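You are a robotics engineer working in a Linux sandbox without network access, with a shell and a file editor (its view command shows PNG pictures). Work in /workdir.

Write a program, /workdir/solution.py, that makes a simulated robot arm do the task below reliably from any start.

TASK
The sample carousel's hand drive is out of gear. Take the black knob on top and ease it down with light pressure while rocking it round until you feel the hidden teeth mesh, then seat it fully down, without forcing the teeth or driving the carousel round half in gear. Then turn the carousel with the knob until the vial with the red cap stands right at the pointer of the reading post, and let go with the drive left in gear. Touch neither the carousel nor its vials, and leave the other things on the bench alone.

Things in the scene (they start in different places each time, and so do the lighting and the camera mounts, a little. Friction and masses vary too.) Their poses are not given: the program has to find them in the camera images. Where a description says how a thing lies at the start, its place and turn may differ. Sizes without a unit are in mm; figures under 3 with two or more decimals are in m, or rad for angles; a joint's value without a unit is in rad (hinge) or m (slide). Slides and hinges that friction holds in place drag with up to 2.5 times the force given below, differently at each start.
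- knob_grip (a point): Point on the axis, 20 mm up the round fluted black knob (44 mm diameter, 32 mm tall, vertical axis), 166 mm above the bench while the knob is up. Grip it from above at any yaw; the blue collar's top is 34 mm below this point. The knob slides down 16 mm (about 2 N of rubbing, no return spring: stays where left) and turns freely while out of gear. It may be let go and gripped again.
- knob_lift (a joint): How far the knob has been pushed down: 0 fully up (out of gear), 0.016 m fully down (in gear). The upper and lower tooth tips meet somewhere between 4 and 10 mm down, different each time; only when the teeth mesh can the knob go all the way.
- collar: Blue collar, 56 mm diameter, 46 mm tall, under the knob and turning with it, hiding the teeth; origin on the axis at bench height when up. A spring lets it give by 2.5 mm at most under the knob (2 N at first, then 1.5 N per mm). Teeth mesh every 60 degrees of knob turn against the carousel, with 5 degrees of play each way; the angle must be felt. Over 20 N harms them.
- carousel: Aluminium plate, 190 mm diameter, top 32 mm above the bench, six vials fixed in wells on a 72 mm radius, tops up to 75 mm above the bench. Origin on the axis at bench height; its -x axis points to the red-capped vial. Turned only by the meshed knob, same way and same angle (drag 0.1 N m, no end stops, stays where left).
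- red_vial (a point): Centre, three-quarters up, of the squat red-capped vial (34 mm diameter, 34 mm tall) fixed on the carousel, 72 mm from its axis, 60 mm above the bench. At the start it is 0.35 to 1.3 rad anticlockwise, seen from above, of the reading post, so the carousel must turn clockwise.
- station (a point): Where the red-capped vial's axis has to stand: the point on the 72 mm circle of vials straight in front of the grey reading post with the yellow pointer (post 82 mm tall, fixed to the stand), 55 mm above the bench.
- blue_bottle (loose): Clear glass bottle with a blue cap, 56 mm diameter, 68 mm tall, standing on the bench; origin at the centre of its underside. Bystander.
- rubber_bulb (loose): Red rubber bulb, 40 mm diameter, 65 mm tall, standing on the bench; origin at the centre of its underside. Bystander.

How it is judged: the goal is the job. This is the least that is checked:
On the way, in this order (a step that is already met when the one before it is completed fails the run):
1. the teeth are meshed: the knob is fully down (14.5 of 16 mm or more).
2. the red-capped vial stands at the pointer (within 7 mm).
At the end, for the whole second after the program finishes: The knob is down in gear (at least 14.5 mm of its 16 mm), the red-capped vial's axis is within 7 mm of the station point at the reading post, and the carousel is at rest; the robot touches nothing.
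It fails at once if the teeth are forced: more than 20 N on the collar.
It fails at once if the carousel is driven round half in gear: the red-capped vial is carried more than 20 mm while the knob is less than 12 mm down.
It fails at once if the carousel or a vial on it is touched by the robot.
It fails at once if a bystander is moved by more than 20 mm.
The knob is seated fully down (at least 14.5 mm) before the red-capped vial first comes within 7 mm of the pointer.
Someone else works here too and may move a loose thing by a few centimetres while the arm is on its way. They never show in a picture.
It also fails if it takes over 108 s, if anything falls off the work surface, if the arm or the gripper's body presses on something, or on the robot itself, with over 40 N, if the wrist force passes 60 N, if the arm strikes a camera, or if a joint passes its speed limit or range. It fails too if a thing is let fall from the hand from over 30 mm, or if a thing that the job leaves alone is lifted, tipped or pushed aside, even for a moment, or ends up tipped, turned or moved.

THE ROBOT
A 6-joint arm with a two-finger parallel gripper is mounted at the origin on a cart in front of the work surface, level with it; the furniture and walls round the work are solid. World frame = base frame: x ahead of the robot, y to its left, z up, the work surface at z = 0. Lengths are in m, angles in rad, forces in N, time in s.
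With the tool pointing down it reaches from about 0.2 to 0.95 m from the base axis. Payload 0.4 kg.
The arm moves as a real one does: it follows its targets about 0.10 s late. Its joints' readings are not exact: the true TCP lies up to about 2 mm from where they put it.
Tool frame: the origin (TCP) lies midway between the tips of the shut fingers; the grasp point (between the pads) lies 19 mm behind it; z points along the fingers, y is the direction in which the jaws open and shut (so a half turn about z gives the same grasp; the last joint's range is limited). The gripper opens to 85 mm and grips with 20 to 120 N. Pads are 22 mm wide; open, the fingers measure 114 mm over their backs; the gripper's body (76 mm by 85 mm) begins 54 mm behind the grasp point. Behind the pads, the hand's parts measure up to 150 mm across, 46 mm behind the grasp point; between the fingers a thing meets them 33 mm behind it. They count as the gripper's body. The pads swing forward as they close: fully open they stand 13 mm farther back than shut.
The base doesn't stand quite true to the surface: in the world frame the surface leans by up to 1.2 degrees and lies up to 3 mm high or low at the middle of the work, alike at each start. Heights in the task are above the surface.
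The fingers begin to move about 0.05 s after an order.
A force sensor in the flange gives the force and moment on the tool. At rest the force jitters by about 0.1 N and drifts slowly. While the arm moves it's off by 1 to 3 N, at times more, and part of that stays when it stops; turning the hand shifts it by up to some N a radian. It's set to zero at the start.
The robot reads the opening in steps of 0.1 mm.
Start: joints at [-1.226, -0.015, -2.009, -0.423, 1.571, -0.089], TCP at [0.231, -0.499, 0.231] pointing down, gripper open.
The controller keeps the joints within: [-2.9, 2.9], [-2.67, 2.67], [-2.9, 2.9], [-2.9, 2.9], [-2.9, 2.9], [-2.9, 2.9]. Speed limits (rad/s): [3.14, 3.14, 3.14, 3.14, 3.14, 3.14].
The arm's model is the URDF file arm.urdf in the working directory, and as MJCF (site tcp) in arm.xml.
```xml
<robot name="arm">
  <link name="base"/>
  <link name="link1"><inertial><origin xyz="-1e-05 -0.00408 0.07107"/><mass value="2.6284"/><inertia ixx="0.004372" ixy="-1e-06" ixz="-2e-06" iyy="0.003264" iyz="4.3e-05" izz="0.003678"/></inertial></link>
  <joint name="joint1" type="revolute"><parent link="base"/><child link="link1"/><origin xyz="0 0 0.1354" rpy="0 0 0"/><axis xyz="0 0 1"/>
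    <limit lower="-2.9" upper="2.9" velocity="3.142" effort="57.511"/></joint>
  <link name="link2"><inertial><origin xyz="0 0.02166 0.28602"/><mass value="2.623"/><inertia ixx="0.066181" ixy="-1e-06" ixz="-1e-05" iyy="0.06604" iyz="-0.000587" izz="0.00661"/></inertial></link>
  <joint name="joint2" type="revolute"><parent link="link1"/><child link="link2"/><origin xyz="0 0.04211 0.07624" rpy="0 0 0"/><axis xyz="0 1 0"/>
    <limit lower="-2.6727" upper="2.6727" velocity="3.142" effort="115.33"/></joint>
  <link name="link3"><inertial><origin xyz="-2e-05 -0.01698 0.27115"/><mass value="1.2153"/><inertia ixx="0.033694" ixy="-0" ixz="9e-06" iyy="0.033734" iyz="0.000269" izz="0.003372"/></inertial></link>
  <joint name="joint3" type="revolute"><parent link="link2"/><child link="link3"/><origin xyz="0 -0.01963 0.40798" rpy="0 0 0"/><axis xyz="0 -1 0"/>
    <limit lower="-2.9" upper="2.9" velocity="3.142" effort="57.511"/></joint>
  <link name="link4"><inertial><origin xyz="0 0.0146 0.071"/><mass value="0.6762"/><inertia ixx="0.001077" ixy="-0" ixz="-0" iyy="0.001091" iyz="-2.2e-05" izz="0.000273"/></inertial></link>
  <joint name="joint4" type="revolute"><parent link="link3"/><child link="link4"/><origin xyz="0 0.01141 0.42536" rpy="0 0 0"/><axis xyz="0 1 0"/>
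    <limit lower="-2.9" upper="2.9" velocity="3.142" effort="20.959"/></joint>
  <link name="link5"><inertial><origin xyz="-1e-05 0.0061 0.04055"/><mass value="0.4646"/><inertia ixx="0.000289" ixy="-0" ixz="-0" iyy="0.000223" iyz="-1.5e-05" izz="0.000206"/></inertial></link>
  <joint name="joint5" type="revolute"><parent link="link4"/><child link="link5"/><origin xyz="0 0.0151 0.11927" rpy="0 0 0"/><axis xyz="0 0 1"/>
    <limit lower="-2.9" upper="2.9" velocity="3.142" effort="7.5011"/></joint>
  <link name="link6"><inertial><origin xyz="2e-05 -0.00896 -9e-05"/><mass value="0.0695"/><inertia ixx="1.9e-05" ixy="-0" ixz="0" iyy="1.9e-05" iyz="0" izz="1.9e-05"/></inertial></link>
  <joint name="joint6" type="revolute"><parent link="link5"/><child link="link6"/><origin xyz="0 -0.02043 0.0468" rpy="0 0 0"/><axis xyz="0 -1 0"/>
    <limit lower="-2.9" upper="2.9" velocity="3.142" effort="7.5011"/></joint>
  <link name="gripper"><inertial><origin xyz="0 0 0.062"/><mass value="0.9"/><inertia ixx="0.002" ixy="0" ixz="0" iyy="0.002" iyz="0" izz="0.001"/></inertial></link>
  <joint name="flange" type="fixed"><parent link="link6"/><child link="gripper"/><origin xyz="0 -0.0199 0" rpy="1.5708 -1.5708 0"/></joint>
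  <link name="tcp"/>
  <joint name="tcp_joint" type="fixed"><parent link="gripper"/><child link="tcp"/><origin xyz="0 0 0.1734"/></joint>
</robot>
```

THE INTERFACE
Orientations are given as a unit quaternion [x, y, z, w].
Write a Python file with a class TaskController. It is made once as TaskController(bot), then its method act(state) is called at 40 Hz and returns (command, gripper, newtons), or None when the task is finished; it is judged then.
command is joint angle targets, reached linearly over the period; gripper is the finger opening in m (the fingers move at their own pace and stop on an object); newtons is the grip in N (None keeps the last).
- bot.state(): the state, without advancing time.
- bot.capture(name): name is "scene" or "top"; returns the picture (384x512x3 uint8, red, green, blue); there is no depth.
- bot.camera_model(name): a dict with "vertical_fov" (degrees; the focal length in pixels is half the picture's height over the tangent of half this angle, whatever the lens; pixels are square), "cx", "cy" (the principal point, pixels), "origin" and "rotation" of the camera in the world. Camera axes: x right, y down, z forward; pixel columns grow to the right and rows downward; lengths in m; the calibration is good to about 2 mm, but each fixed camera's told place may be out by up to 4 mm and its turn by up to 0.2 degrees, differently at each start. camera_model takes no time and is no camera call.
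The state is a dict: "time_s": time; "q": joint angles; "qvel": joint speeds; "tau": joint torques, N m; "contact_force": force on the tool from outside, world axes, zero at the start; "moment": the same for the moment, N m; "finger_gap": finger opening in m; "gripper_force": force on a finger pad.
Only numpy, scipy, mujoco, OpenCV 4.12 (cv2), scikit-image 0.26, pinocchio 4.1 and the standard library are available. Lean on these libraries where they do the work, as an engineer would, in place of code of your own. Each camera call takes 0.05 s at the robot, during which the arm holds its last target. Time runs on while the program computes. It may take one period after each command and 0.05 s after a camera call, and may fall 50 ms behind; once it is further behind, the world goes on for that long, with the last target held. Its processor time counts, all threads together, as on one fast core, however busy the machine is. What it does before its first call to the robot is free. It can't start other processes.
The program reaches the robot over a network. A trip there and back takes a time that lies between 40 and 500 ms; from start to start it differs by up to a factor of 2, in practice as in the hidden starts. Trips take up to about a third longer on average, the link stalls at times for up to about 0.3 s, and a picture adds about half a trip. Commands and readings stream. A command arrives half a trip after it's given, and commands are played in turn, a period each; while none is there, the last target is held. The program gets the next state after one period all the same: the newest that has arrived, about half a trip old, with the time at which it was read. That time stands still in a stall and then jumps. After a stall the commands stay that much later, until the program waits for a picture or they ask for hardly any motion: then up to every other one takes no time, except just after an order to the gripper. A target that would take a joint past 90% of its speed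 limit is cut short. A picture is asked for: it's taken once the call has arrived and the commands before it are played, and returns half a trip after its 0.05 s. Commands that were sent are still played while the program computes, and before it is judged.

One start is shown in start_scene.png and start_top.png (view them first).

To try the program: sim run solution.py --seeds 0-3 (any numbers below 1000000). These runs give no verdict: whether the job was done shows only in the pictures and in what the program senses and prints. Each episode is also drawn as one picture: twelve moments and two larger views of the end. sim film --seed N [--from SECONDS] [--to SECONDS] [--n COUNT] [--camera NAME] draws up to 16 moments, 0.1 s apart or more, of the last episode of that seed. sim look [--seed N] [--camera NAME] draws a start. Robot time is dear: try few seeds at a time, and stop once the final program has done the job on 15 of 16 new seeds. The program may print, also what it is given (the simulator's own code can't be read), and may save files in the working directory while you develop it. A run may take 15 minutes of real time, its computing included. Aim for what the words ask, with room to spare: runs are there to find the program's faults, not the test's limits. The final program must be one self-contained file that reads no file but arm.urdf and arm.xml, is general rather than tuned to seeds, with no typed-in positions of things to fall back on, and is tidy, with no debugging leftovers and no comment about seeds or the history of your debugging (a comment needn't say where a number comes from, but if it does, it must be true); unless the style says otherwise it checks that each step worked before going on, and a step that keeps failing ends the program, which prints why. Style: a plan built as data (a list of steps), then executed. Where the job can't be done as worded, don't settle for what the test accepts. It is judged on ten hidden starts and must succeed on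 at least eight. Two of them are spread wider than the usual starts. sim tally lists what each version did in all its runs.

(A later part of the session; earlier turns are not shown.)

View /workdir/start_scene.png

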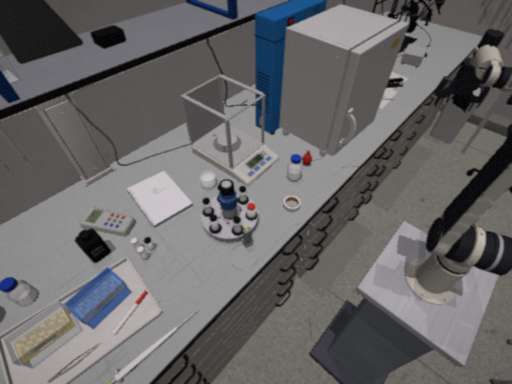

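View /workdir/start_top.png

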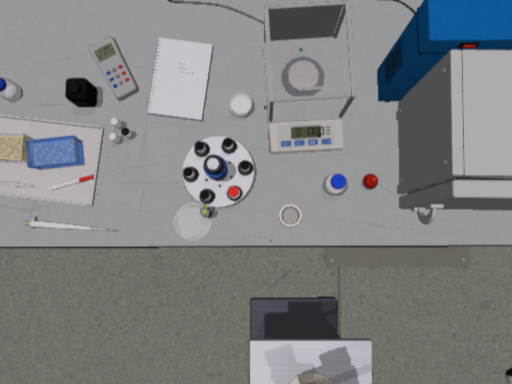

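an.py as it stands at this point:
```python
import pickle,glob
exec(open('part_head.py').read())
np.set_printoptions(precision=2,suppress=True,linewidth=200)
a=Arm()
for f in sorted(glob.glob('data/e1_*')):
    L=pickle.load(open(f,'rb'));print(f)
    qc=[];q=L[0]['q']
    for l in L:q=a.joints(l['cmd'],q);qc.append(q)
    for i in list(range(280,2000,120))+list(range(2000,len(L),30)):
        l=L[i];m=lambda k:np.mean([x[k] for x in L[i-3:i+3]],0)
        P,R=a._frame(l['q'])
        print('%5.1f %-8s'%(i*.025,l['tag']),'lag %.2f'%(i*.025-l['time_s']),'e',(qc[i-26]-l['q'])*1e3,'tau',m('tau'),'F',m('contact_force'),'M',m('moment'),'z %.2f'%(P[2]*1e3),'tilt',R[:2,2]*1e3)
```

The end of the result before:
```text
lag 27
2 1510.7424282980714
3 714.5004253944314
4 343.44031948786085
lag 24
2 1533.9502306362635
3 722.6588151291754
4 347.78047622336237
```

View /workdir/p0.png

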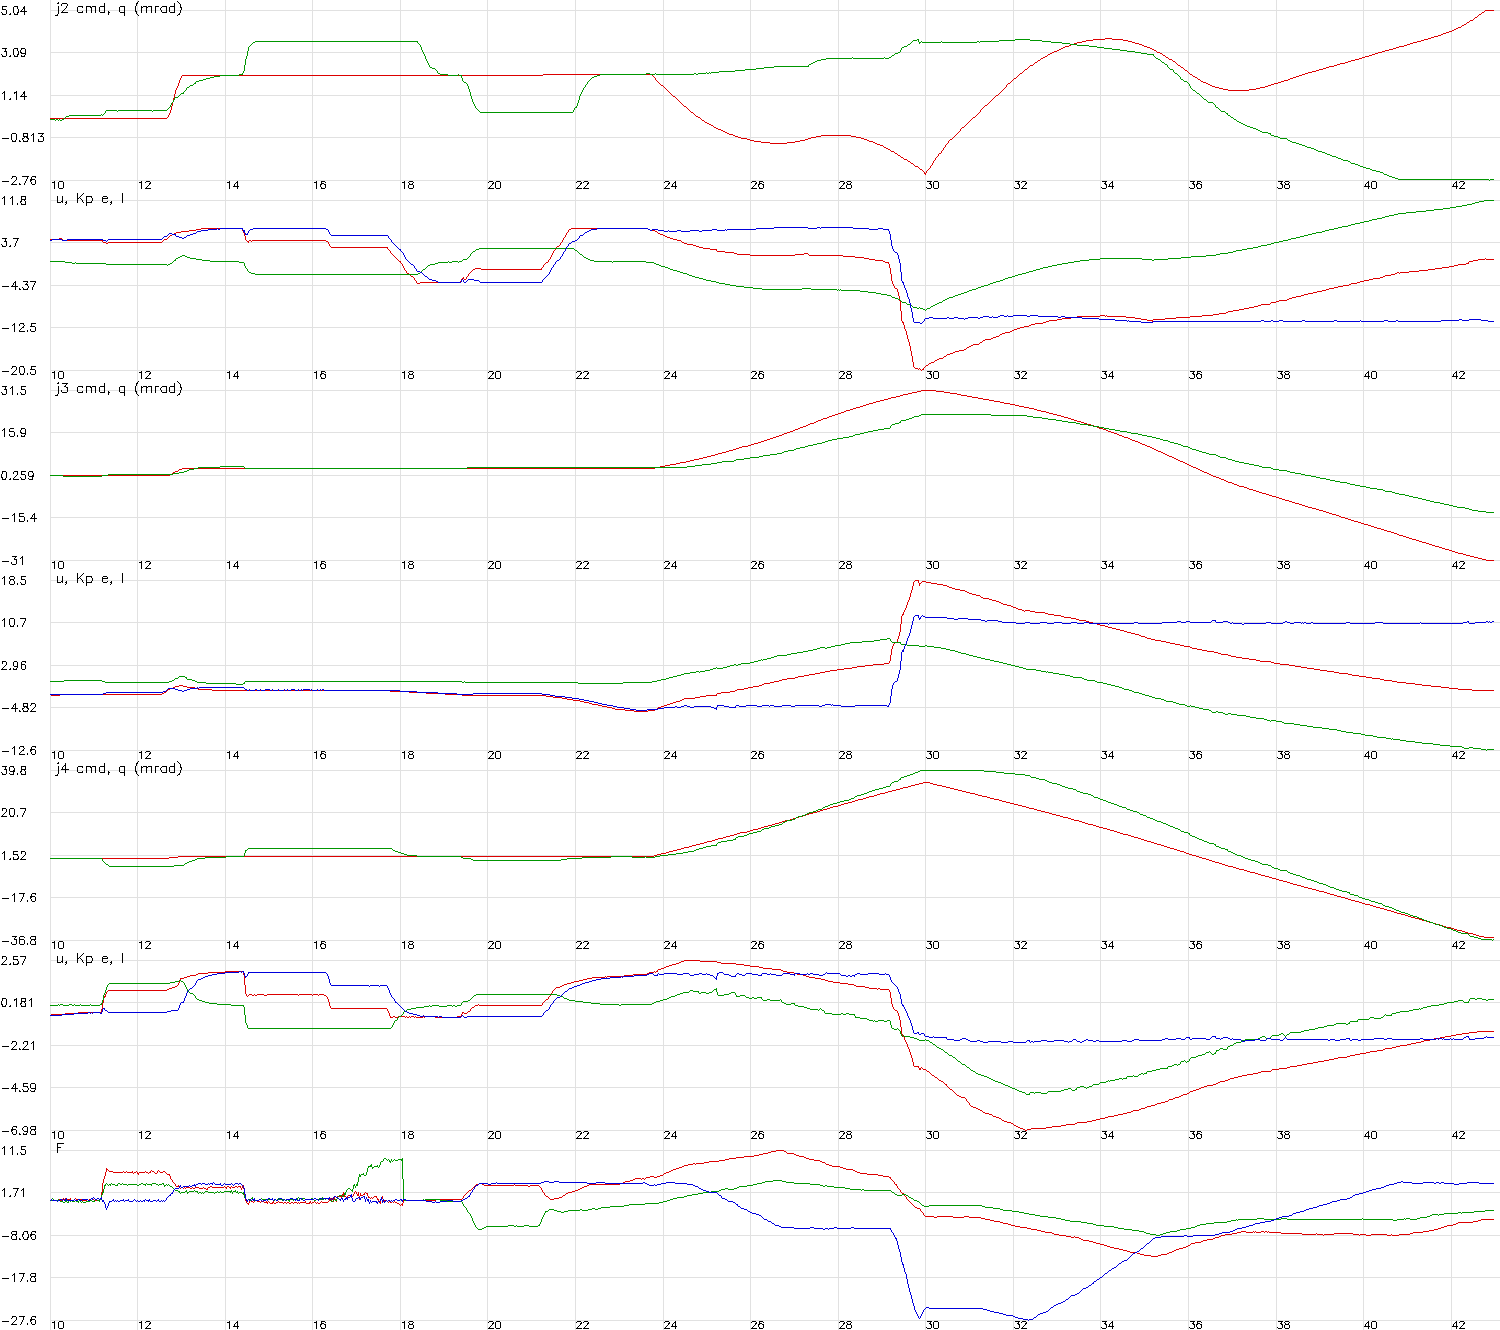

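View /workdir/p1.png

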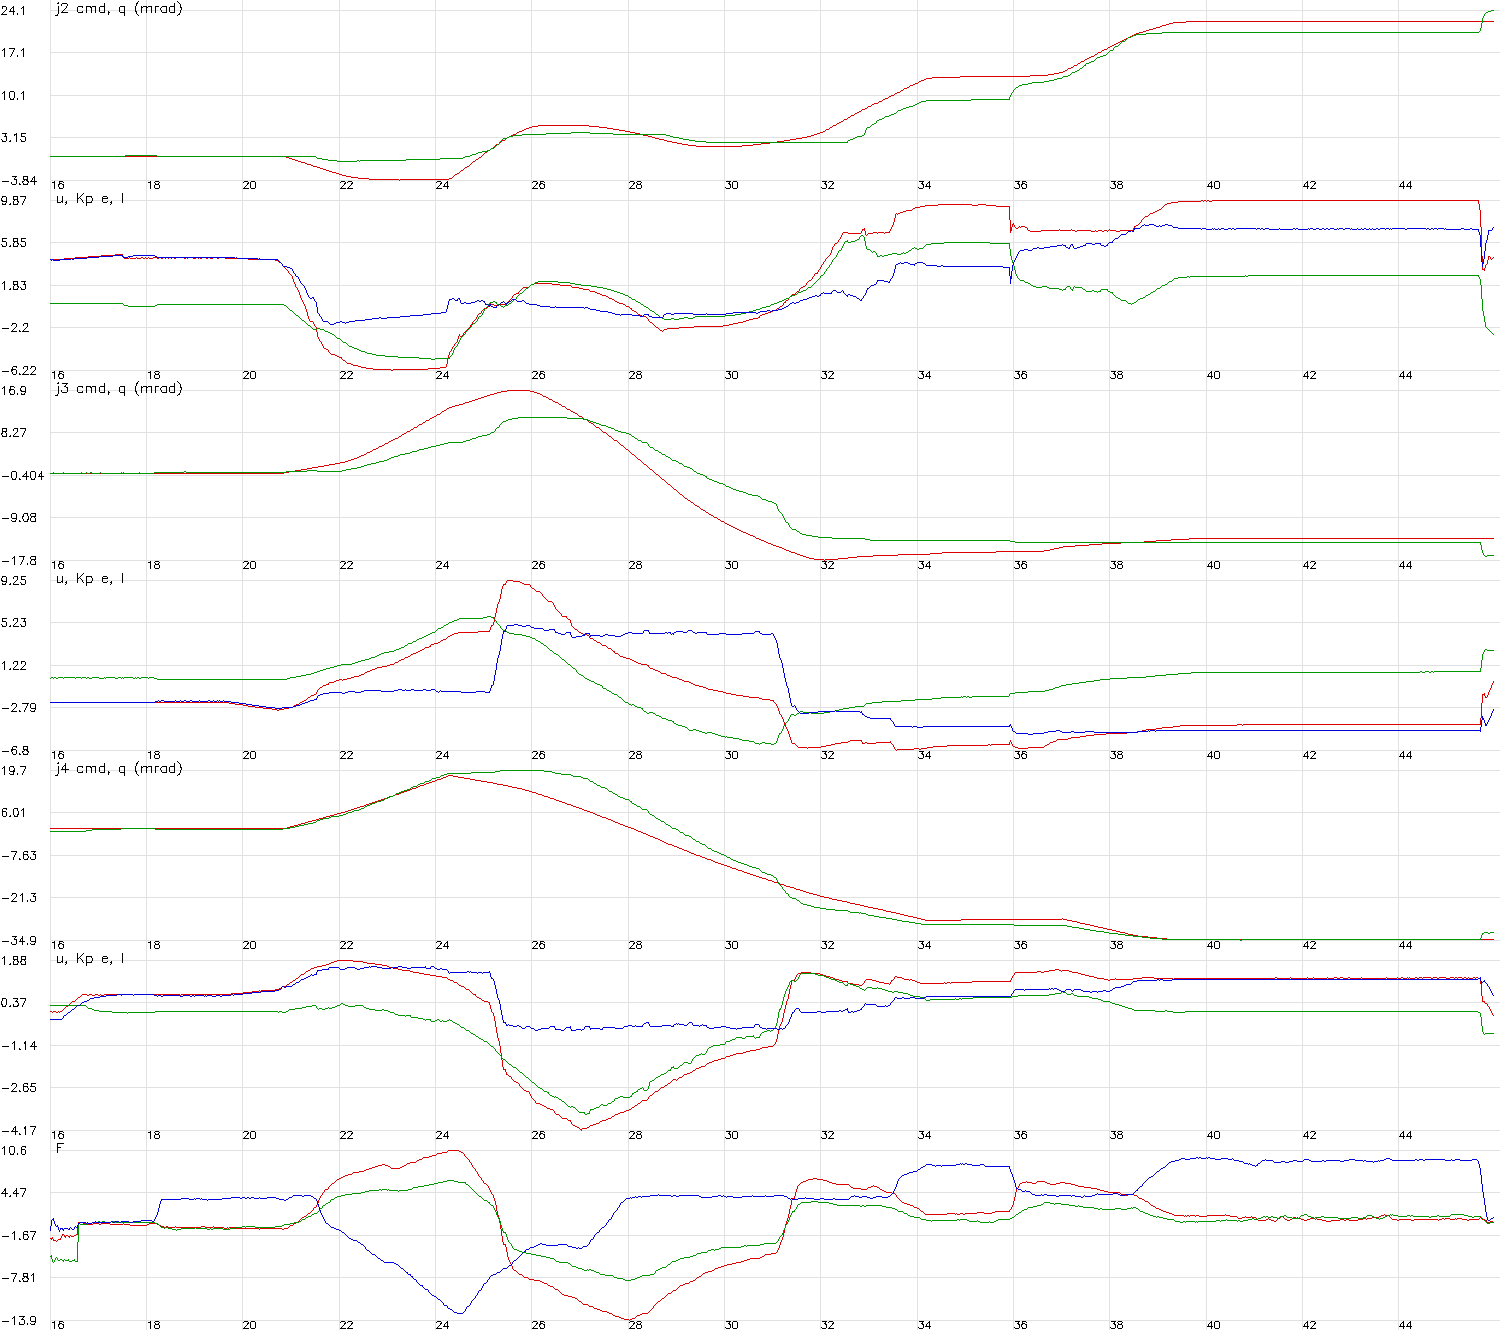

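```bash
cd /workdir; cat > an3.py <<'E'
import pickle,sys,glob
exec(open('part_head.py').read())
np.set_printoptions(precision=2,suppress=True,linewidth=220,floatmode='fixed',sign=' ')
a=Arm()
Kp=np.array([1000,1520,720,345,170,30.])
def load(f):
    L=pickle.load(open(f,'rb'));qc=[];q=L[0]['q']
    for l in L:q=a.joints(l['cmd'],q);qc.append(q)
    qc=np.array(qc);Q=np.array([l['q'] for l in L]);tau=np.array([l['tau'] for l in L]);T=np.array([l['time_s'] for l in L])
    lag=min(range(10,40),key=lambda k:np.abs(qc[:300,0]-Q[k:300+k,0]).mean())
    tt=np.arange(len(L))*.025;off=np.median((T-tt)[50:800])
    qc=np.array([np.interp(T-off-lag*.025,tt,qc[:,j]) for j in range(6)]).T
    G=[];X=[]
    for q,l in zip(Q,L):
        a.data.qpos[:]=q;a.data.qvel[:]=0;mujoco.mj_forward(a.model,a.data);G.append(a.data.qfrc_bias.copy())
    e=qc-Q;u=tau-np.array(G)
    return L,T,e,u,u-Kp*e
if __name__=='__main__':
  L,T,e,u,I=load(sys.argv[1])
  for i in range(int(float(sys.argv[2])*40),int(float(sys.argv[3])*40),int(sys.argv[4])):
    l=L[i];print('%.2f %.2f'%(i/40,T[i]),'e',e[i,:5]*1e3,'u',u[i,:5],'I',I[i,:5],'F',l['contact_force'],'M',l['moment'][:2],'z %.2f pad %.1f'%(l['pose'][2]*1e3,l['gripper_force']))
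E
python an3.py data/r_52378.pkl 28.5 30.5 2; echo; python an3.py data/r_58998.pkl 24.5 26 2;echo;  python an3.py data/r_58998.pkl 30.5 34.5 4
```

```text
28.50 30.20 e [-1.82 -3.66  9.96 -2.01 -0.98] u [ 0.42  0.83  2.66  1.09  1.58] I [ 2.24  6.40 -4.51  1.78  1.75] F [ 6.15  2.30 -6.52] M [-0.33 -1.83] z 150.08 pad 41.8
28.55 30.24 e [-1.84 -3.68 10.02 -2.06 -1.01] u [ 0.42  0.80  2.70  1.07  1.56] I [ 2.25  6.40 -4.52  1.78  1.73] F [ 6.12  2.30 -6.52] M [-0.34 -1.82] z 150.11 pad 41.8
28.60 30.29 e [-1.84 -3.72 10.09 -2.10 -1.03] u [ 0.42  0.73  2.74  1.05  1.56] I [ 2.26  6.38 -4.52  1.78  1.73] F [ 6.09  2.23 -6.58] M [-0.36 -1.79] z 150.15 pad 41.8
28.65 30.34 e [-1.85 -3.75 10.14 -2.20 -1.03] u [ 0.40  0.64  2.81  1.03  1.56] I [ 2.26  6.35 -4.49  1.79  1.74] F [ 5.98  2.24 -6.55] M [-0.36 -1.78] z 150.18 pad 41.8
28.70 30.39 e [-1.87 -3.77 10.17 -2.31 -1.05] u [ 0.38  0.57  2.86  1.01  1.56] I [ 2.26  6.31 -4.46  1.80  1.73] F [ 5.83  2.20 -6.51] M [-0.36 -1.76] z 150.23 pad 41.8
28.75 30.46 e [-1.89 -3.83 10.25 -2.42 -1.06] u [ 0.37  0.48  2.92  0.99  1.56] I [ 2.25  6.30 -4.45  1.82  1.74] F [ 5.74  2.24 -6.57] M [-0.38 -1.74] z 150.27 pad 41.8
28.80 30.51 e [-1.90 -3.86 10.31 -2.47 -1.06] u [ 0.36  0.41  2.97  0.97  1.56] I [ 2.26  6.28 -4.45  1.82  1.74] F [ 5.78  2.20 -6.62] M [-0.38 -1.73] z 150.31 pad 41.8
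28.85 30.55 e [-1.92 -3.90 10.36 -2.50 -1.07] u [ 0.35  0.35  3.01  0.97  1.55] I [ 2.27  6.28 -4.45  1.83  1.73] F [ 5.76  2.23 -6.60] M [-0.39 -1.72] z 150.34 pad 41.8
28.90 30.60 e [-1.93 -3.94 10.43 -2.54 -1.08] u [ 0.34  0.29  3.04  0.94  1.55] I [ 2.27  6.28 -4.47  1.81  1.73] F [ 5.74  2.27 -6.63] M [-0.40 -1.71] z 150.37 pad 41.8
28.95 30.64 e [-1.94 -3.97 10.51 -2.49 -1.08] u [ 0.33  0.27  3.06  0.94  1.55] I [ 2.28  6.31 -4.51  1.80  1.73] F [ 5.60  2.22 -6.54] M [-0.40 -1.70] z 150.40 pad 41.8
29.00 30.69 e [-1.97 -4.02 10.64 -2.43 -1.09] u [ 0.33  0.19  3.10  0.93  1.56] I [ 2.30  6.31 -4.56  1.77  1.74] F [ 5.55  2.20 -6.59] M [-0.40 -1.69] z 150.40 pad 41.8
29.05 30.76 e [-1.98 -4.09 10.72 -2.48 -1.10] u [ 0.32  0.02  3.15  0.92  1.55] I [ 2.30  6.25 -4.57  1.77  1.74] F [ 5.43  2.17 -6.61] M [-0.41 -1.68] z 150.45 pad 41.8
29.10 30.80 e [-1.99 -4.13 10.73 -2.56 -1.10] u [ 0.30 -0.07  3.18  0.90  1.55] I [ 2.29  6.21 -4.55  1.78  1.73] F [ 5.37  2.22 -6.60] M [-0.42 -1.66] z 150.48 pad 41.8
29.15 30.82 e [-2.00 -4.16 10.76 -2.59 -1.10] u [ 0.29 -0.12  3.20  0.89  1.55] I [ 2.29  6.20 -4.54  1.78  1.74] F [ 5.34  2.23 -6.62] M [-0.41 -1.66] z 150.50 pad 41.8
29.20 30.88 e [-2.00 -4.23 10.60 -2.75 -1.15] u [ 0.19 -1.38  3.90  0.69  1.50] I [ 2.19  5.05 -3.73  1.64  1.70] F [ 5.09  2.07 -6.63] M [-0.48 -1.51] z 150.61 pad 41.8
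29.25 30.96 e [-1.89 -4.45  9.99 -3.70 -1.39] u [-0.12 -3.95  6.11  0.01  1.37] I [ 1.77  2.81 -1.08  1.29  1.61] F [ 4.37  1.69 -7.55] M [-0.55 -1.24] z 150.79 pad 41.8
29.30 30.99 e [-1.82 -4.54  9.85 -3.99 -1.50] u [-0.25 -5.02  7.03 -0.24  1.32] I [ 1.57  1.87 -0.06  1.14  1.58] F [ 3.50  1.24 -8.97] M [-0.54 -1.18] z 150.83 pad 42.0
29.35 31.00 e [-1.82 -4.56  9.83 -4.06 -1.53] u [-0.28 -5.28  7.25 -0.31  1.29] I [ 1.54  1.64  0.18  1.10  1.55] F [ 3.13  1.12 -9.77] M [-0.54 -1.17] z 150.83 pad 42.0
29.40 31.05 e [-1.73 -4.69  9.68 -4.34 -1.69] u [-0.48 -6.88  8.61 -0.69  1.20] I [ 1.24  0.24  1.64  0.81  1.48] F [  2.44   1.03 -11.58] M [-0.53 -1.07] z 150.88 pad 42.3
29.45 31.16 e [-1.57 -4.99  9.39 -4.85 -2.03] u [ -0.90 -10.65  11.54  -1.50   0.96] I [ 0.67 -3.07  4.78  0.18  1.30] F [  1.80   1.07 -13.57] M [-0.52 -0.85] z 150.97 pad 42.8
29.50 31.18 e [-1.52 -5.06  9.33 -4.96 -2.11] u [ -1.00 -11.54  12.21  -1.69   0.90] I [ 0.53 -3.85  5.49  0.02  1.25] F [  1.41   1.14 -14.82] M [-0.52 -0.80] z 150.99 pad 43.0
29.55 31.23 e [-1.52 -5.19  9.22 -5.12 -2.14] u [ -1.03 -13.35  13.54  -2.06   0.77] I [ 0.48 -5.46  6.91 -0.29  1.13] F [  0.53   1.13 -17.44] M [-0.55 -0.72] z 151.04 pad 43.2
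29.60 31.27 e [-1.59 -5.31  9.14 -5.22 -2.05] u [ -1.03 -14.90  14.65  -2.36   0.70] I [ 0.56 -6.83  8.06 -0.56  1.05] F [ -0.23   0.81 -19.89] M [-0.61 -0.66] z 151.07 pad 43.4
29.65 31.32 e [-1.63 -5.42  9.09 -5.29 -1.93] u [ -1.03 -16.49  15.74  -2.67   0.66] I [ 0.61 -8.25  9.20 -0.84  0.99] F [ -0.69   0.55 -21.43] M [-0.61 -0.58] z 151.10 pad 43.6
29.70 31.37 e [-1.77 -5.56  9.01 -5.36 -1.63] u [ -1.02 -18.43  17.04  -3.03   0.65] I [ 0.75 -9.98 10.56 -1.18  0.93] F [ -1.09   0.22 -23.01] M [-0.64 -0.50] z 151.14 pad 43.9
29.75 31.43 e [-1.89 -5.71  8.93 -5.44 -1.38] u [ -1.02 -20.12  18.31  -3.39   0.65] I [  0.87 -11.43  11.88  -1.51   0.88] F [ -1.50  -0.03 -24.77] M [-0.68 -0.43] z 151.18 pad 44.1
29.80 31.51 e [-1.89 -5.83  9.05 -5.56 -1.41] u [ -1.02 -20.34  18.50  -3.41   0.64] I [  0.87 -11.47  11.98  -1.49   0.88] F [ -1.86  -0.29 -26.28] M [-0.65 -0.46] z 151.19 pad 44.2
29.85 31.56 e [-1.81 -5.74  8.84 -5.67 -3.66] u [ -1.02 -20.20  17.55  -3.60   0.39] I [  0.79 -11.47  11.18  -1.64   1.01] F [ -2.05  -0.67 -27.14] M [-0.31  0.24] z 151.44 pad 44.3
29.90 31.58 e [-1.70 -5.86  8.79 -5.76 -3.99] u [ -0.95 -20.53  18.14  -3.49   0.36] I [  0.74 -11.63  11.81  -1.50   1.04] F [ -2.58  -1.05 -26.60] M [-0.33  0.30] z 151.43 pad 44.7
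29.95 31.63 e [-1.51 -5.92  8.87 -5.82 -4.41] u [ -0.99 -20.36  18.28  -3.55   0.29] I [  0.52 -11.36  11.89  -1.54   1.04] F [ -3.19  -1.34 -25.63] M [-0.27  0.31] z 151.43 pad 44.6
30.00 31.69 e [-1.62 -6.04  9.04 -5.54 -4.26] u [ -1.02 -19.89  18.20  -3.61   0.30] I [  0.60 -10.71  11.69  -1.70   1.02] F [ -3.79  -1.45 -24.88] M [-0.32  0.28] z 151.43 pad 44.7
30.05 31.74 e [-1.59 -5.91  9.01 -5.69 -4.32] u [ -0.98 -19.58  18.12  -3.69   0.30] I [  0.61 -10.59  11.63  -1.73   1.04] F [ -3.89  -1.41 -24.80] M [-0.30  0.30] z 151.44 pad 44.6
30.10 31.81 e [-1.60 -5.72  8.91 -5.99 -4.33] u [ -1.02 -19.27  18.01  -3.83   0.29] I [  0.58 -10.58  11.59  -1.76   1.03] F [ -3.83  -1.32 -24.99] M [-0.30  0.29] z 151.43 pad 44.6
30.15 31.85 e [-1.59 -5.60  8.84 -6.18 -4.34] u [ -1.02 -19.09  17.94  -3.90   0.30] I [  0.58 -10.58  11.58  -1.77   1.03] F [ -3.83  -1.21 -24.92] M [-0.30  0.29] z 151.43 pad 44.6
30.20 31.88 e [-1.59 -5.50  8.78 -6.34 -4.32] u [ -1.03 -18.93  17.89  -3.97   0.30] I [  0.56 -10.58  11.57  -1.78   1.03] F [ -3.95  -1.17 -24.94] M [-0.30  0.29] z 151.44 pad 44.6
30.25 31.93 e [-1.59 -5.36  8.68 -6.57 -4.33] u [ -1.03 -18.72  17.81  -4.06   0.29] I [  0.56 -10.57  11.56  -1.79   1.03] F [ -3.94  -1.19 -24.91] M [-0.30  0.29] z 151.43 pad 44.6
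30.30 31.98 e [-1.59 -5.22  8.59 -6.81 -4.32] u [ -1.03 -18.49  17.72  -4.15   0.29] I [  0.56 -10.56  11.54  -1.80   1.02] F [ -3.87  -1.25 -24.92] M [-0.31  0.29] z 151.43 pad 44.6
30.35 32.03 e [-1.60 -5.09  8.49 -7.04 -4.32] u [ -1.02 -18.28  17.63  -4.24   0.29] I [  0.58 -10.54  11.52  -1.82   1.03] F [ -3.81  -1.22 -24.89] M [-0.30  0.30] z 151.43 pad 44.6
30.40 32.07 e [-1.60 -4.99  8.42 -7.20 -4.33] u [ -1.02 -18.14  17.57  -4.31   0.30] I [  0.58 -10.56  11.51  -1.83   1.04] F [ -3.83  -1.30 -24.85] M [-0.30  0.29] z 151.44 pad 44.6
30.45 32.12 e [-1.59 -4.87  8.33 -7.43 -4.32] u [ -1.01 -17.95  17.48  -4.40   0.30] I [  0.58 -10.55  11.48  -1.84   1.03] F [ -3.88  -1.29 -24.88] M [-0.29  0.30] z 151.43 pad 44.6

24.50 26.00 e [ 0.14 -2.16  7.76 -1.36 -0.10] u [-0.44 -2.90  4.31  0.99  0.69] I [-0.58  0.38 -1.27  1.45  0.71] F [ 10.41   5.97 -13.03] M [ 0.39 -2.25] z 147.66 pad 42.3
24.55 26.03 e [ 0.14 -2.03  7.79 -1.45 -0.10] u [-0.44 -3.05  4.25  0.95  0.69] I [-0.58  0.03 -1.36  1.45  0.70] F [ 10.25   5.97 -12.94] M [ 0.36 -2.20] z 147.66 pad 42.3
24.60 26.08 e [ 0.13 -1.87  7.78 -1.61 -0.10] u [-0.45 -2.71  4.24  0.89  0.69] I [-0.58  0.13 -1.36  1.44  0.71] F [  9.91   5.91 -12.71] M [ 0.31 -2.09] z 147.65 pad 42.3
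24.65 26.12 e [ 0.13 -1.78  7.75 -1.71 -0.10] u [-0.45 -2.50  4.25  0.84  0.70] I [-0.59  0.20 -1.33  1.43  0.71] F [  9.53   5.68 -12.27] M [ 0.26 -2.01] z 147.64 pad 42.3
24.70 26.17 e [ 0.12 -1.60  7.77 -1.86 -0.10] u [-0.44 -2.24  4.29  0.79  0.70] I [-0.56  0.20 -1.30  1.43  0.72] F [  9.04   5.40 -11.87] M [ 0.20 -1.91] z 147.63 pad 42.3
24.75 26.23 e [ 0.12 -1.37  7.79 -2.07 -0.10] u [-0.45 -1.91  4.30  0.72  0.69] I [-0.57  0.17 -1.31  1.44  0.71] F [  8.61   5.05 -11.41] M [ 0.13 -1.78] z 147.62 pad 42.4
24.80 26.28 e [ 0.12 -1.19  7.83 -2.22 -0.10] u [-0.44 -1.62  4.33  0.66  0.70] I [-0.56  0.19 -1.31  1.43  0.71] F [  8.09   4.71 -10.95] M [ 0.08 -1.70] z 147.60 pad 42.4
24.85 26.33 e [ 0.11 -1.04  7.80 -2.38 -0.10] u [-0.45 -1.30  4.31  0.60  0.69] I [-0.56  0.28 -1.30  1.42  0.71] F [  7.56   4.32 -10.48] M [ 0.01 -1.57] z 147.59 pad 42.4
24.90 26.39 e [ 0.10 -0.83  7.81 -2.55 -0.10] u [-0.45 -1.01  4.36  0.54  0.69] I [-0.55  0.26 -1.26  1.43  0.71] F [ 6.99  4.01 -9.92] M [-0.06 -1.45] z 147.59 pad 42.4
24.95 26.45 e [ 0.10 -0.60  7.86 -2.72 -0.09] u [-0.45 -0.74  4.37  0.49  0.69] I [-0.54  0.17 -1.29  1.43  0.70] F [ 6.49  3.72 -9.47] M [-0.11 -1.35] z 147.58 pad 42.4
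25.00 26.50 e [ 0.10 -0.42  7.89 -2.88 -0.10] u [-0.46 -0.48  4.38  0.43  0.69] I [-0.55  0.15 -1.31  1.43  0.70] F [ 6.03  3.48 -8.91] M [-0.16 -1.25] z 147.57 pad 42.4
25.05 26.52 e [ 0.09 -0.35  7.90 -2.92 -0.09] u [-0.46 -0.39  4.38  0.42  0.70] I [-0.55  0.14 -1.31  1.43  0.71] F [ 5.76  3.31 -8.66] M [-0.17 -1.22] z 147.57 pad 42.4
25.10 26.57 e [ 0.08 -0.17  7.93 -3.07 -0.09] u [-0.46 -0.19  4.39  0.37  0.69] I [-0.54  0.07 -1.32  1.43  0.71] F [ 5.28  3.04 -8.13] M [-0.23 -1.14] z 147.56 pad 42.5
25.15 26.65 e [ 0.08  0.19  8.03 -3.33 -0.10] u [-0.45  0.11  4.61  0.21  0.70] I [-0.53 -0.18 -1.17  1.36  0.71] F [ 4.78  2.78 -7.70] M [-0.29 -1.02] z 147.55 pad 42.5
25.20 26.68 e [ 0.07  0.20  7.86 -3.50 -0.09] u [-0.44 -0.05  5.06 -0.02  0.69] I [-0.51 -0.35 -0.60  1.19  0.71] F [ 4.02  2.38 -7.44] M [-0.39 -0.85] z 147.55 pad 42.5
25.25 26.73 e [ 0.06  0.14  7.50 -3.78 -0.08] u [-0.44 -0.09  5.91 -0.38  0.68] I [-0.50 -0.31  0.51  0.92  0.70] F [ 2.96  1.83 -7.31] M [-0.56 -0.52] z 147.55 pad 42.5
25.30 26.79 e [ 0.06  0.05  7.09 -4.10 -0.07] u [-0.43 -0.07  6.87 -0.84  0.68] I [-0.49 -0.15  1.76  0.57  0.70] F [ 1.42  1.08 -7.13] M [-0.75 -0.15] z 147.54 pad 42.6
25.35 26.84 e [ 0.03 -0.03  6.71 -4.38 -0.08] u [-0.42 -0.03  7.63 -1.27  0.67] I [-0.46  0.02  2.80  0.24  0.68] F [-0.33  0.11 -6.91] M [-0.93  0.17] z 147.54 pad 42.6
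25.40 26.90 e [ 0.02 -0.09  6.32 -4.70 -0.07] u [-0.42 -0.05  8.50 -1.79  0.67] I [-0.44  0.08  3.95 -0.17  0.68] F [-2.16 -0.86 -6.68] M [-1.10  0.48] z 147.53 pad 42.7
25.45 26.93 e [ 0.02 -0.11  6.17 -4.84 -0.07] u [-0.42 -0.06  8.85 -2.02  0.67] I [-0.44  0.11  4.41 -0.35  0.68] F [-3.03 -1.27 -6.54] M [-1.17  0.62] z 147.53 pad 42.7
25.50 26.98 e [ 0.01 -0.09  5.94 -5.06 -0.07] u [-0.42  0.05  9.24 -2.20  0.66] I [-0.43  0.18  4.96 -0.46  0.67] F [-4.44 -2.13 -6.34] M [-1.29  0.82] z 147.53 pad 42.7
25.55 27.03 e [ 0.01  0.05  5.86 -5.27 -0.06] u [-0.43  0.38  9.23 -2.27  0.66] I [-0.43  0.31  5.01 -0.46  0.67] F [-5.55 -2.82 -6.10] M [-1.35  0.91] z 147.51 pad 42.7
25.60 27.08 e [-0.00  0.17  5.80 -5.45 -0.05] u [-0.43  0.67  9.17 -2.36  0.66] I [-0.43  0.41  5.00 -0.47  0.67] F [-6.31 -3.40 -5.73] M [-1.40  0.99] z 147.50 pad 42.8
25.65 27.14 e [-0.01  0.33  5.73 -5.66 -0.05] u [-0.43  0.90  9.15 -2.44  0.66] I [-0.42  0.40  5.02 -0.49  0.67] F [-6.75 -3.69 -5.36] M [-1.44  1.05] z 147.50 pad 42.8
25.70 27.18 e [-0.01  0.43  5.71 -5.78 -0.06] u [-0.43  1.01  9.13 -2.48  0.67] I [-0.42  0.35  5.02 -0.49  0.68] F [-7.15 -3.91 -5.00] M [-1.45  1.07] z 147.50 pad 42.8
25.75 27.22 e [-0.01  0.55  5.67 -5.93 -0.05] u [-0.43  1.18  9.07 -2.55  0.67] I [-0.42  0.35  4.98 -0.51  0.68] F [-7.39 -3.99 -4.71] M [-1.47  1.12] z 147.49 pad 42.8
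25.80 27.29 e [-0.03  0.74  5.58 -6.20 -0.05] u [-0.44  1.47  8.93 -2.69  0.67] I [-0.41  0.35  4.91 -0.55  0.68] F [-7.54 -4.21 -4.36] M [-1.51  1.18] z 147.48 pad 42.9
25.85 27.34 e [-0.02  0.87  5.53 -6.39 -0.04] u [-0.43  1.59  8.86 -2.77  0.66] I [-0.41  0.26  4.88 -0.57  0.67] F [-7.77 -4.26 -4.00] M [-1.53  1.20] z 147.47 pad 42.9
25.90 27.35 e [-0.03  0.89  5.51 -6.43 -0.04] u [-0.43  1.61  8.86 -2.78  0.66] I [-0.40  0.25  4.89 -0.57  0.67] F [-7.86 -4.35 -3.81] M [-1.53  1.21] z 147.47 pad 42.9
25.95 27.40 e [-0.03  1.02  5.42 -6.64 -0.05] u [-0.42  1.68  8.81 -2.84  0.66] I [-0.40  0.13  4.91 -0.55  0.67] F [-8.04 -4.41 -3.60] M [-1.53  1.21] z 147.47 pad 42.9

30.50 31.99 e [ 0.27 -0.48 -8.27 -2.44 -0.24] u [-0.20 -1.51 -1.79 -1.37  0.65] I [-0.48 -0.78  4.17 -0.53  0.69] F [-5.21 -3.17  3.88] M [-1.31  0.91] z 145.17 pad 43.6
30.60 32.08 e [ 0.28 -0.40 -8.36 -2.35 -0.25] u [-0.21 -1.37 -1.85 -1.33  0.65] I [-0.49 -0.76  4.17 -0.52  0.69] F [-5.06 -3.15  3.93] M [-1.30  0.88] z 145.11 pad 43.6
30.70 32.13 e [ 0.28 -0.36 -8.41 -2.29 -0.25] u [-0.20 -1.29 -1.89 -1.31  0.66] I [-0.48 -0.75  4.17 -0.52  0.70] F [-5.07 -3.24  3.89] M [-1.29  0.88] z 145.07 pad 43.6
30.80 32.29 e [ 0.30 -0.21 -8.50 -2.00 -0.25] u [-0.20 -1.00 -2.00 -1.25  0.65] I [-0.50 -0.68  4.12 -0.55  0.69] F [-4.75 -2.99  3.95] M [-1.26  0.82] z 144.95 pad 43.6
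30.90 32.39 e [ 0.30 -0.12 -8.58 -1.89 -0.26] u [-0.20 -0.83 -2.06 -1.21  0.65] I [-0.50 -0.65  4.12 -0.56  0.70] F [-4.44 -2.89  3.88] M [-1.24  0.80] z 144.88 pad 43.6
31.00 32.48 e [ 0.30 -0.03 -8.68 -1.84 -0.26] u [-0.20 -0.67 -2.11 -1.18  0.65] I [-0.50 -0.63  4.15 -0.54  0.69] F [-4.39 -2.93  3.89] M [-1.23  0.80] z 144.82 pad 43.6
31.10 32.60 e [ 0.31  0.11 -8.10 -0.88 -0.26] u [-0.11 -0.43 -2.69 -0.86  0.62] I [-0.42 -0.60  3.14 -0.55  0.67] F [-4.05 -2.65  4.04] M [-1.12  0.56] z 144.54 pad 43.6
31.20 32.68 e [ 0.34  0.22 -6.86  0.92 -0.27] u [-0.03 -0.10 -3.69 -0.26  0.60] I [-0.37 -0.43  1.24 -0.58  0.65] F [-2.31 -1.60  4.08] M [-0.86  0.14] z 144.09 pad 43.6
31.30 32.77 e [ 0.36  0.34 -5.72  2.40 -0.27] u [ 0.08  0.31 -4.78  0.38  0.57] I [-0.28 -0.21 -0.66 -0.45  0.62] F [ 0.18 -0.13  3.84] M [-0.62 -0.33] z 143.64 pad 43.6
31.40 32.88 e [ 0.37  0.49 -4.84  3.32 -0.26] u [ 0.20  0.86 -5.97  1.07  0.54] I [-0.16  0.12 -2.48 -0.08  0.59] F [ 2.98  1.34  3.54] M [-0.35 -0.84] z 143.21 pad 43.6
31.50 32.93 e [ 0.38  0.56 -4.55  3.57 -0.26] u [ 0.24  1.11 -6.36  1.31  0.53] I [-0.14  0.26 -3.09  0.08  0.57] F [ 4.75  2.19  3.52] M [-0.24 -1.05] z 143.05 pad 43.7
31.60 33.09 e [ 0.38  0.78 -4.45  4.00 -0.27] u [ 0.24  1.55 -6.59  1.42  0.53] I [-0.14  0.36 -3.39  0.04  0.57] F [ 5.88  2.97  3.61] M [-0.19 -1.10] z 142.91 pad 43.7
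31.70 33.19 e [ 0.38  0.94 -4.54  4.02 -0.27] u [ 0.25  1.91 -6.61  1.43  0.53] I [-0.14  0.48 -3.34  0.04  0.58] F [ 6.19  3.06  3.63] M [-0.20 -1.12] z 142.87 pad 43.7
31.80 33.29 e [ 0.38  1.13 -4.60  3.99 -0.28] u [ 0.25  2.37 -6.60  1.42  0.52] I [-0.14  0.65 -3.29  0.04  0.57] F [ 6.39  3.11  3.57] M [-0.20 -1.11] z 142.83 pad 43.7
31.90 33.39 e [ 0.39  1.39 -4.60  3.94 -0.29] u [ 0.23  2.90 -6.57  1.40  0.53] I [-0.16  0.79 -3.26  0.04  0.58] F [ 6.46  3.19  3.50] M [-0.20 -1.10] z 142.80 pad 43.7
32.00 33.48 e [ 0.38  1.64 -4.60  3.84 -0.28] u [ 0.22  3.42 -6.52  1.37  0.53] I [-0.16  0.93 -3.21  0.04  0.58] F [ 6.35  3.06  3.58] M [-0.21 -1.09] z 142.80 pad 43.7
32.10 33.59 e [ 0.35  2.05 -4.55  3.67 -0.29] u [ 0.20  4.13 -6.44  1.31  0.53] I [-0.15  1.01 -3.17  0.05  0.58] F [ 6.18  3.02  3.50] M [-0.23 -1.04] z 142.80 pad 43.7
32.20 33.69 e [ 0.34  2.47 -4.44  3.48 -0.29] u [ 0.20  4.71 -6.35  1.27  0.52] I [-0.15  0.96 -3.16  0.07  0.57] F [ 5.93  2.93  3.46] M [-0.25 -1.02] z 142.79 pad 43.7
32.30 33.80 e [ 0.32  2.93 -4.29  3.30 -0.29] u [ 0.17  5.73 -6.22  1.20  0.53] I [-0.15  1.27 -3.13  0.06  0.58] F [ 5.73  2.69  3.51] M [-0.27 -0.99] z 142.80 pad 43.6
32.40 33.88 e [ 0.31  3.26 -4.17  3.18 -0.29] u [ 0.17  6.13 -6.15  1.17  0.53] I [-0.15  1.17 -3.15  0.07  0.58] F [ 5.58  2.60  3.40] M [-0.28 -0.96] z 142.79 pad 43.6
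32.50 33.94 e [ 0.30  3.56 -4.07  3.08 -0.30] u [ 0.15  6.81 -6.07  1.12  0.52] I [-0.15  1.40 -3.13  0.06  0.57] F [ 5.67  2.56  3.42] M [-0.29 -0.92] z 142.80 pad 43.6
32.60 34.09 e [ 0.27  3.85 -3.90  2.93 -0.29] u [ 0.13  6.75 -5.95  1.05  0.53] I [-0.14  0.90 -3.15  0.04  0.58] F [ 5.48  2.57  3.65] M [-0.32 -0.85] z 142.59 pad 43.7
32.70 34.18 e [ 0.26  3.90 -3.80  2.80 -0.28] u [ 0.13  6.70 -5.91  1.02  0.53] I [-0.14  0.77 -3.17  0.05  0.58] F [ 5.05  2.62  3.99] M [-0.34 -0.83] z 142.37 pad 43.6
32.80 34.29 e [ 0.24  4.11 -3.71  2.57 -0.27] u [ 0.14  6.68 -5.88  0.99  0.53] I [-0.11  0.43 -3.21  0.10  0.57] F [ 5.01  2.52  3.81] M [-0.34 -0.82] z 142.21 pad 43.6
32.90 34.38 e [ 0.23  4.09 -3.65  2.36 -0.25] u [ 0.14  7.20 -6.20  1.08  0.51] I [-0.08  0.97 -3.58  0.26  0.56] F [ 4.83  2.49  3.94] M [-0.35 -0.83] z 141.97 pad 43.6
33.00 34.47 e [ 0.22  3.33 -3.33  2.61 -0.21] u [ 0.12  6.66 -6.18  1.19  0.51] I [-0.10  1.61 -3.78  0.29  0.54] F [ 5.14  2.60  3.71] M [-0.29 -0.95] z 141.12 pad 43.6
33.10 34.56 e [ 0.21  3.15 -3.26  2.56 -0.20] u [ 0.11  6.78 -6.16  1.17  0.51] I [-0.10  1.99 -3.81  0.28  0.55] F [ 5.42  2.59  3.72] M [-0.31 -0.93] z 140.77 pad 43.6
33.20 34.69 e [ 0.19  3.00 -3.19  2.51 -0.18] u [ 0.10  6.79 -6.11  1.11  0.51] I [-0.09  2.24 -3.82  0.24  0.54] F [ 5.20  2.55  3.85] M [-0.32 -0.88] z 140.39 pad 43.6
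33.30 34.79 e [ 0.17  3.01 -3.13  2.38 -0.18] u [ 0.10  6.78 -6.07  1.07  0.51] I [-0.07  2.20 -3.82  0.25  0.54] F [ 4.71  2.48  3.77] M [-0.35 -0.84] z 140.15 pad 43.6
33.40 34.88 e [ 0.16  3.05 -3.08  2.23 -0.16] u [ 0.09  6.78 -6.06  1.03  0.51] I [-0.07  2.14 -3.84  0.26  0.54] F [ 4.51  2.30  3.83] M [-0.37 -0.81] z 139.95 pad 43.6
33.50 34.96 e [ 0.15  3.06 -3.02  2.22 -0.16] u [ 0.10  7.35 -6.28  1.16  0.50] I [-0.06  2.70 -4.11  0.39  0.53] F [ 4.39  2.19  4.39] M [-0.39 -0.79] z 139.77 pad 43.7
33.60 35.07 e [ 0.13  3.00 -3.04  2.21 -0.14] u [ 0.10  8.49 -6.78  1.27  0.49] I [-0.03  3.92 -4.59  0.51  0.52] F [ 3.76  1.88  5.95] M [-0.49 -0.60] z 139.52 pad 43.8
33.70 35.16 e [ 0.12  3.04 -2.99  2.13 -0.12] u [ 0.09  8.71 -6.75  1.24  0.48] I [-0.03  4.09 -4.60  0.51  0.51] F [ 3.06  1.66  6.92] M [-0.53 -0.55] z 139.33 pad 43.8
33.80 35.27 e [ 0.10  3.16 -2.93  1.99 -0.12] u [ 0.09  8.89 -6.72  1.19  0.49] I [-0.02  4.09 -4.60  0.50  0.51] F [ 2.79  1.29  7.18] M [-0.58 -0.49] z 139.12 pad 43.9
33.90 35.36 e [ 0.09  3.32 -2.89  1.82 -0.11] u [ 0.08  8.96 -6.72  1.16  0.49] I [-0.02  3.92 -4.63  0.53  0.51] F [ 2.55  0.97  7.39] M [-0.60 -0.44] z 139.02 pad 43.9
34.00 35.50 e [ 0.07  3.47 -2.86  1.63 -0.10] u [ 0.06  9.16 -6.70  1.10  0.49] I [-0.01  3.88 -4.64  0.53  0.51] F [ 2.18  0.83  7.66] M [-0.65 -0.34] z 138.79 pad 43.9
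34.10 35.59 e [ 0.05  3.49 -2.85  1.54 -0.09] u [ 0.05  9.27 -6.69  1.04  0.49] I [-0.01  3.96 -4.64  0.51  0.50] F [ 1.73  0.63  8.08] M [-0.69 -0.28] z 138.60 pad 43.9
34.20 35.70 e [ 0.05  3.71 -2.84  1.29 -0.08] u [ 0.05  9.35 -6.62  1.04  0.50] I [ 0.00  3.71 -4.57  0.59  0.51] F [ 1.27  0.46  8.49] M [-0.71 -0.25] z 138.52 pad 43.9
34.30 35.79 e [ 0.03  3.73 -2.75  1.33 -0.08] u [ 0.03  9.38 -6.54  1.05  0.49] I [ 0.01  3.71 -4.56  0.59  0.50] F [ 1.32  0.35  8.49] M [-0.70 -0.25] z 138.50 pad 43.9
34.40 35.88 e [ 0.03  3.75 -2.68  1.36 -0.08] u [ 0.02  9.39 -6.49  1.06  0.49] I [-0.01  3.69 -4.56  0.59  0.50] F [ 1.25  0.42  8.32] M [-0.70 -0.26] z 138.48 pad 43.9
```

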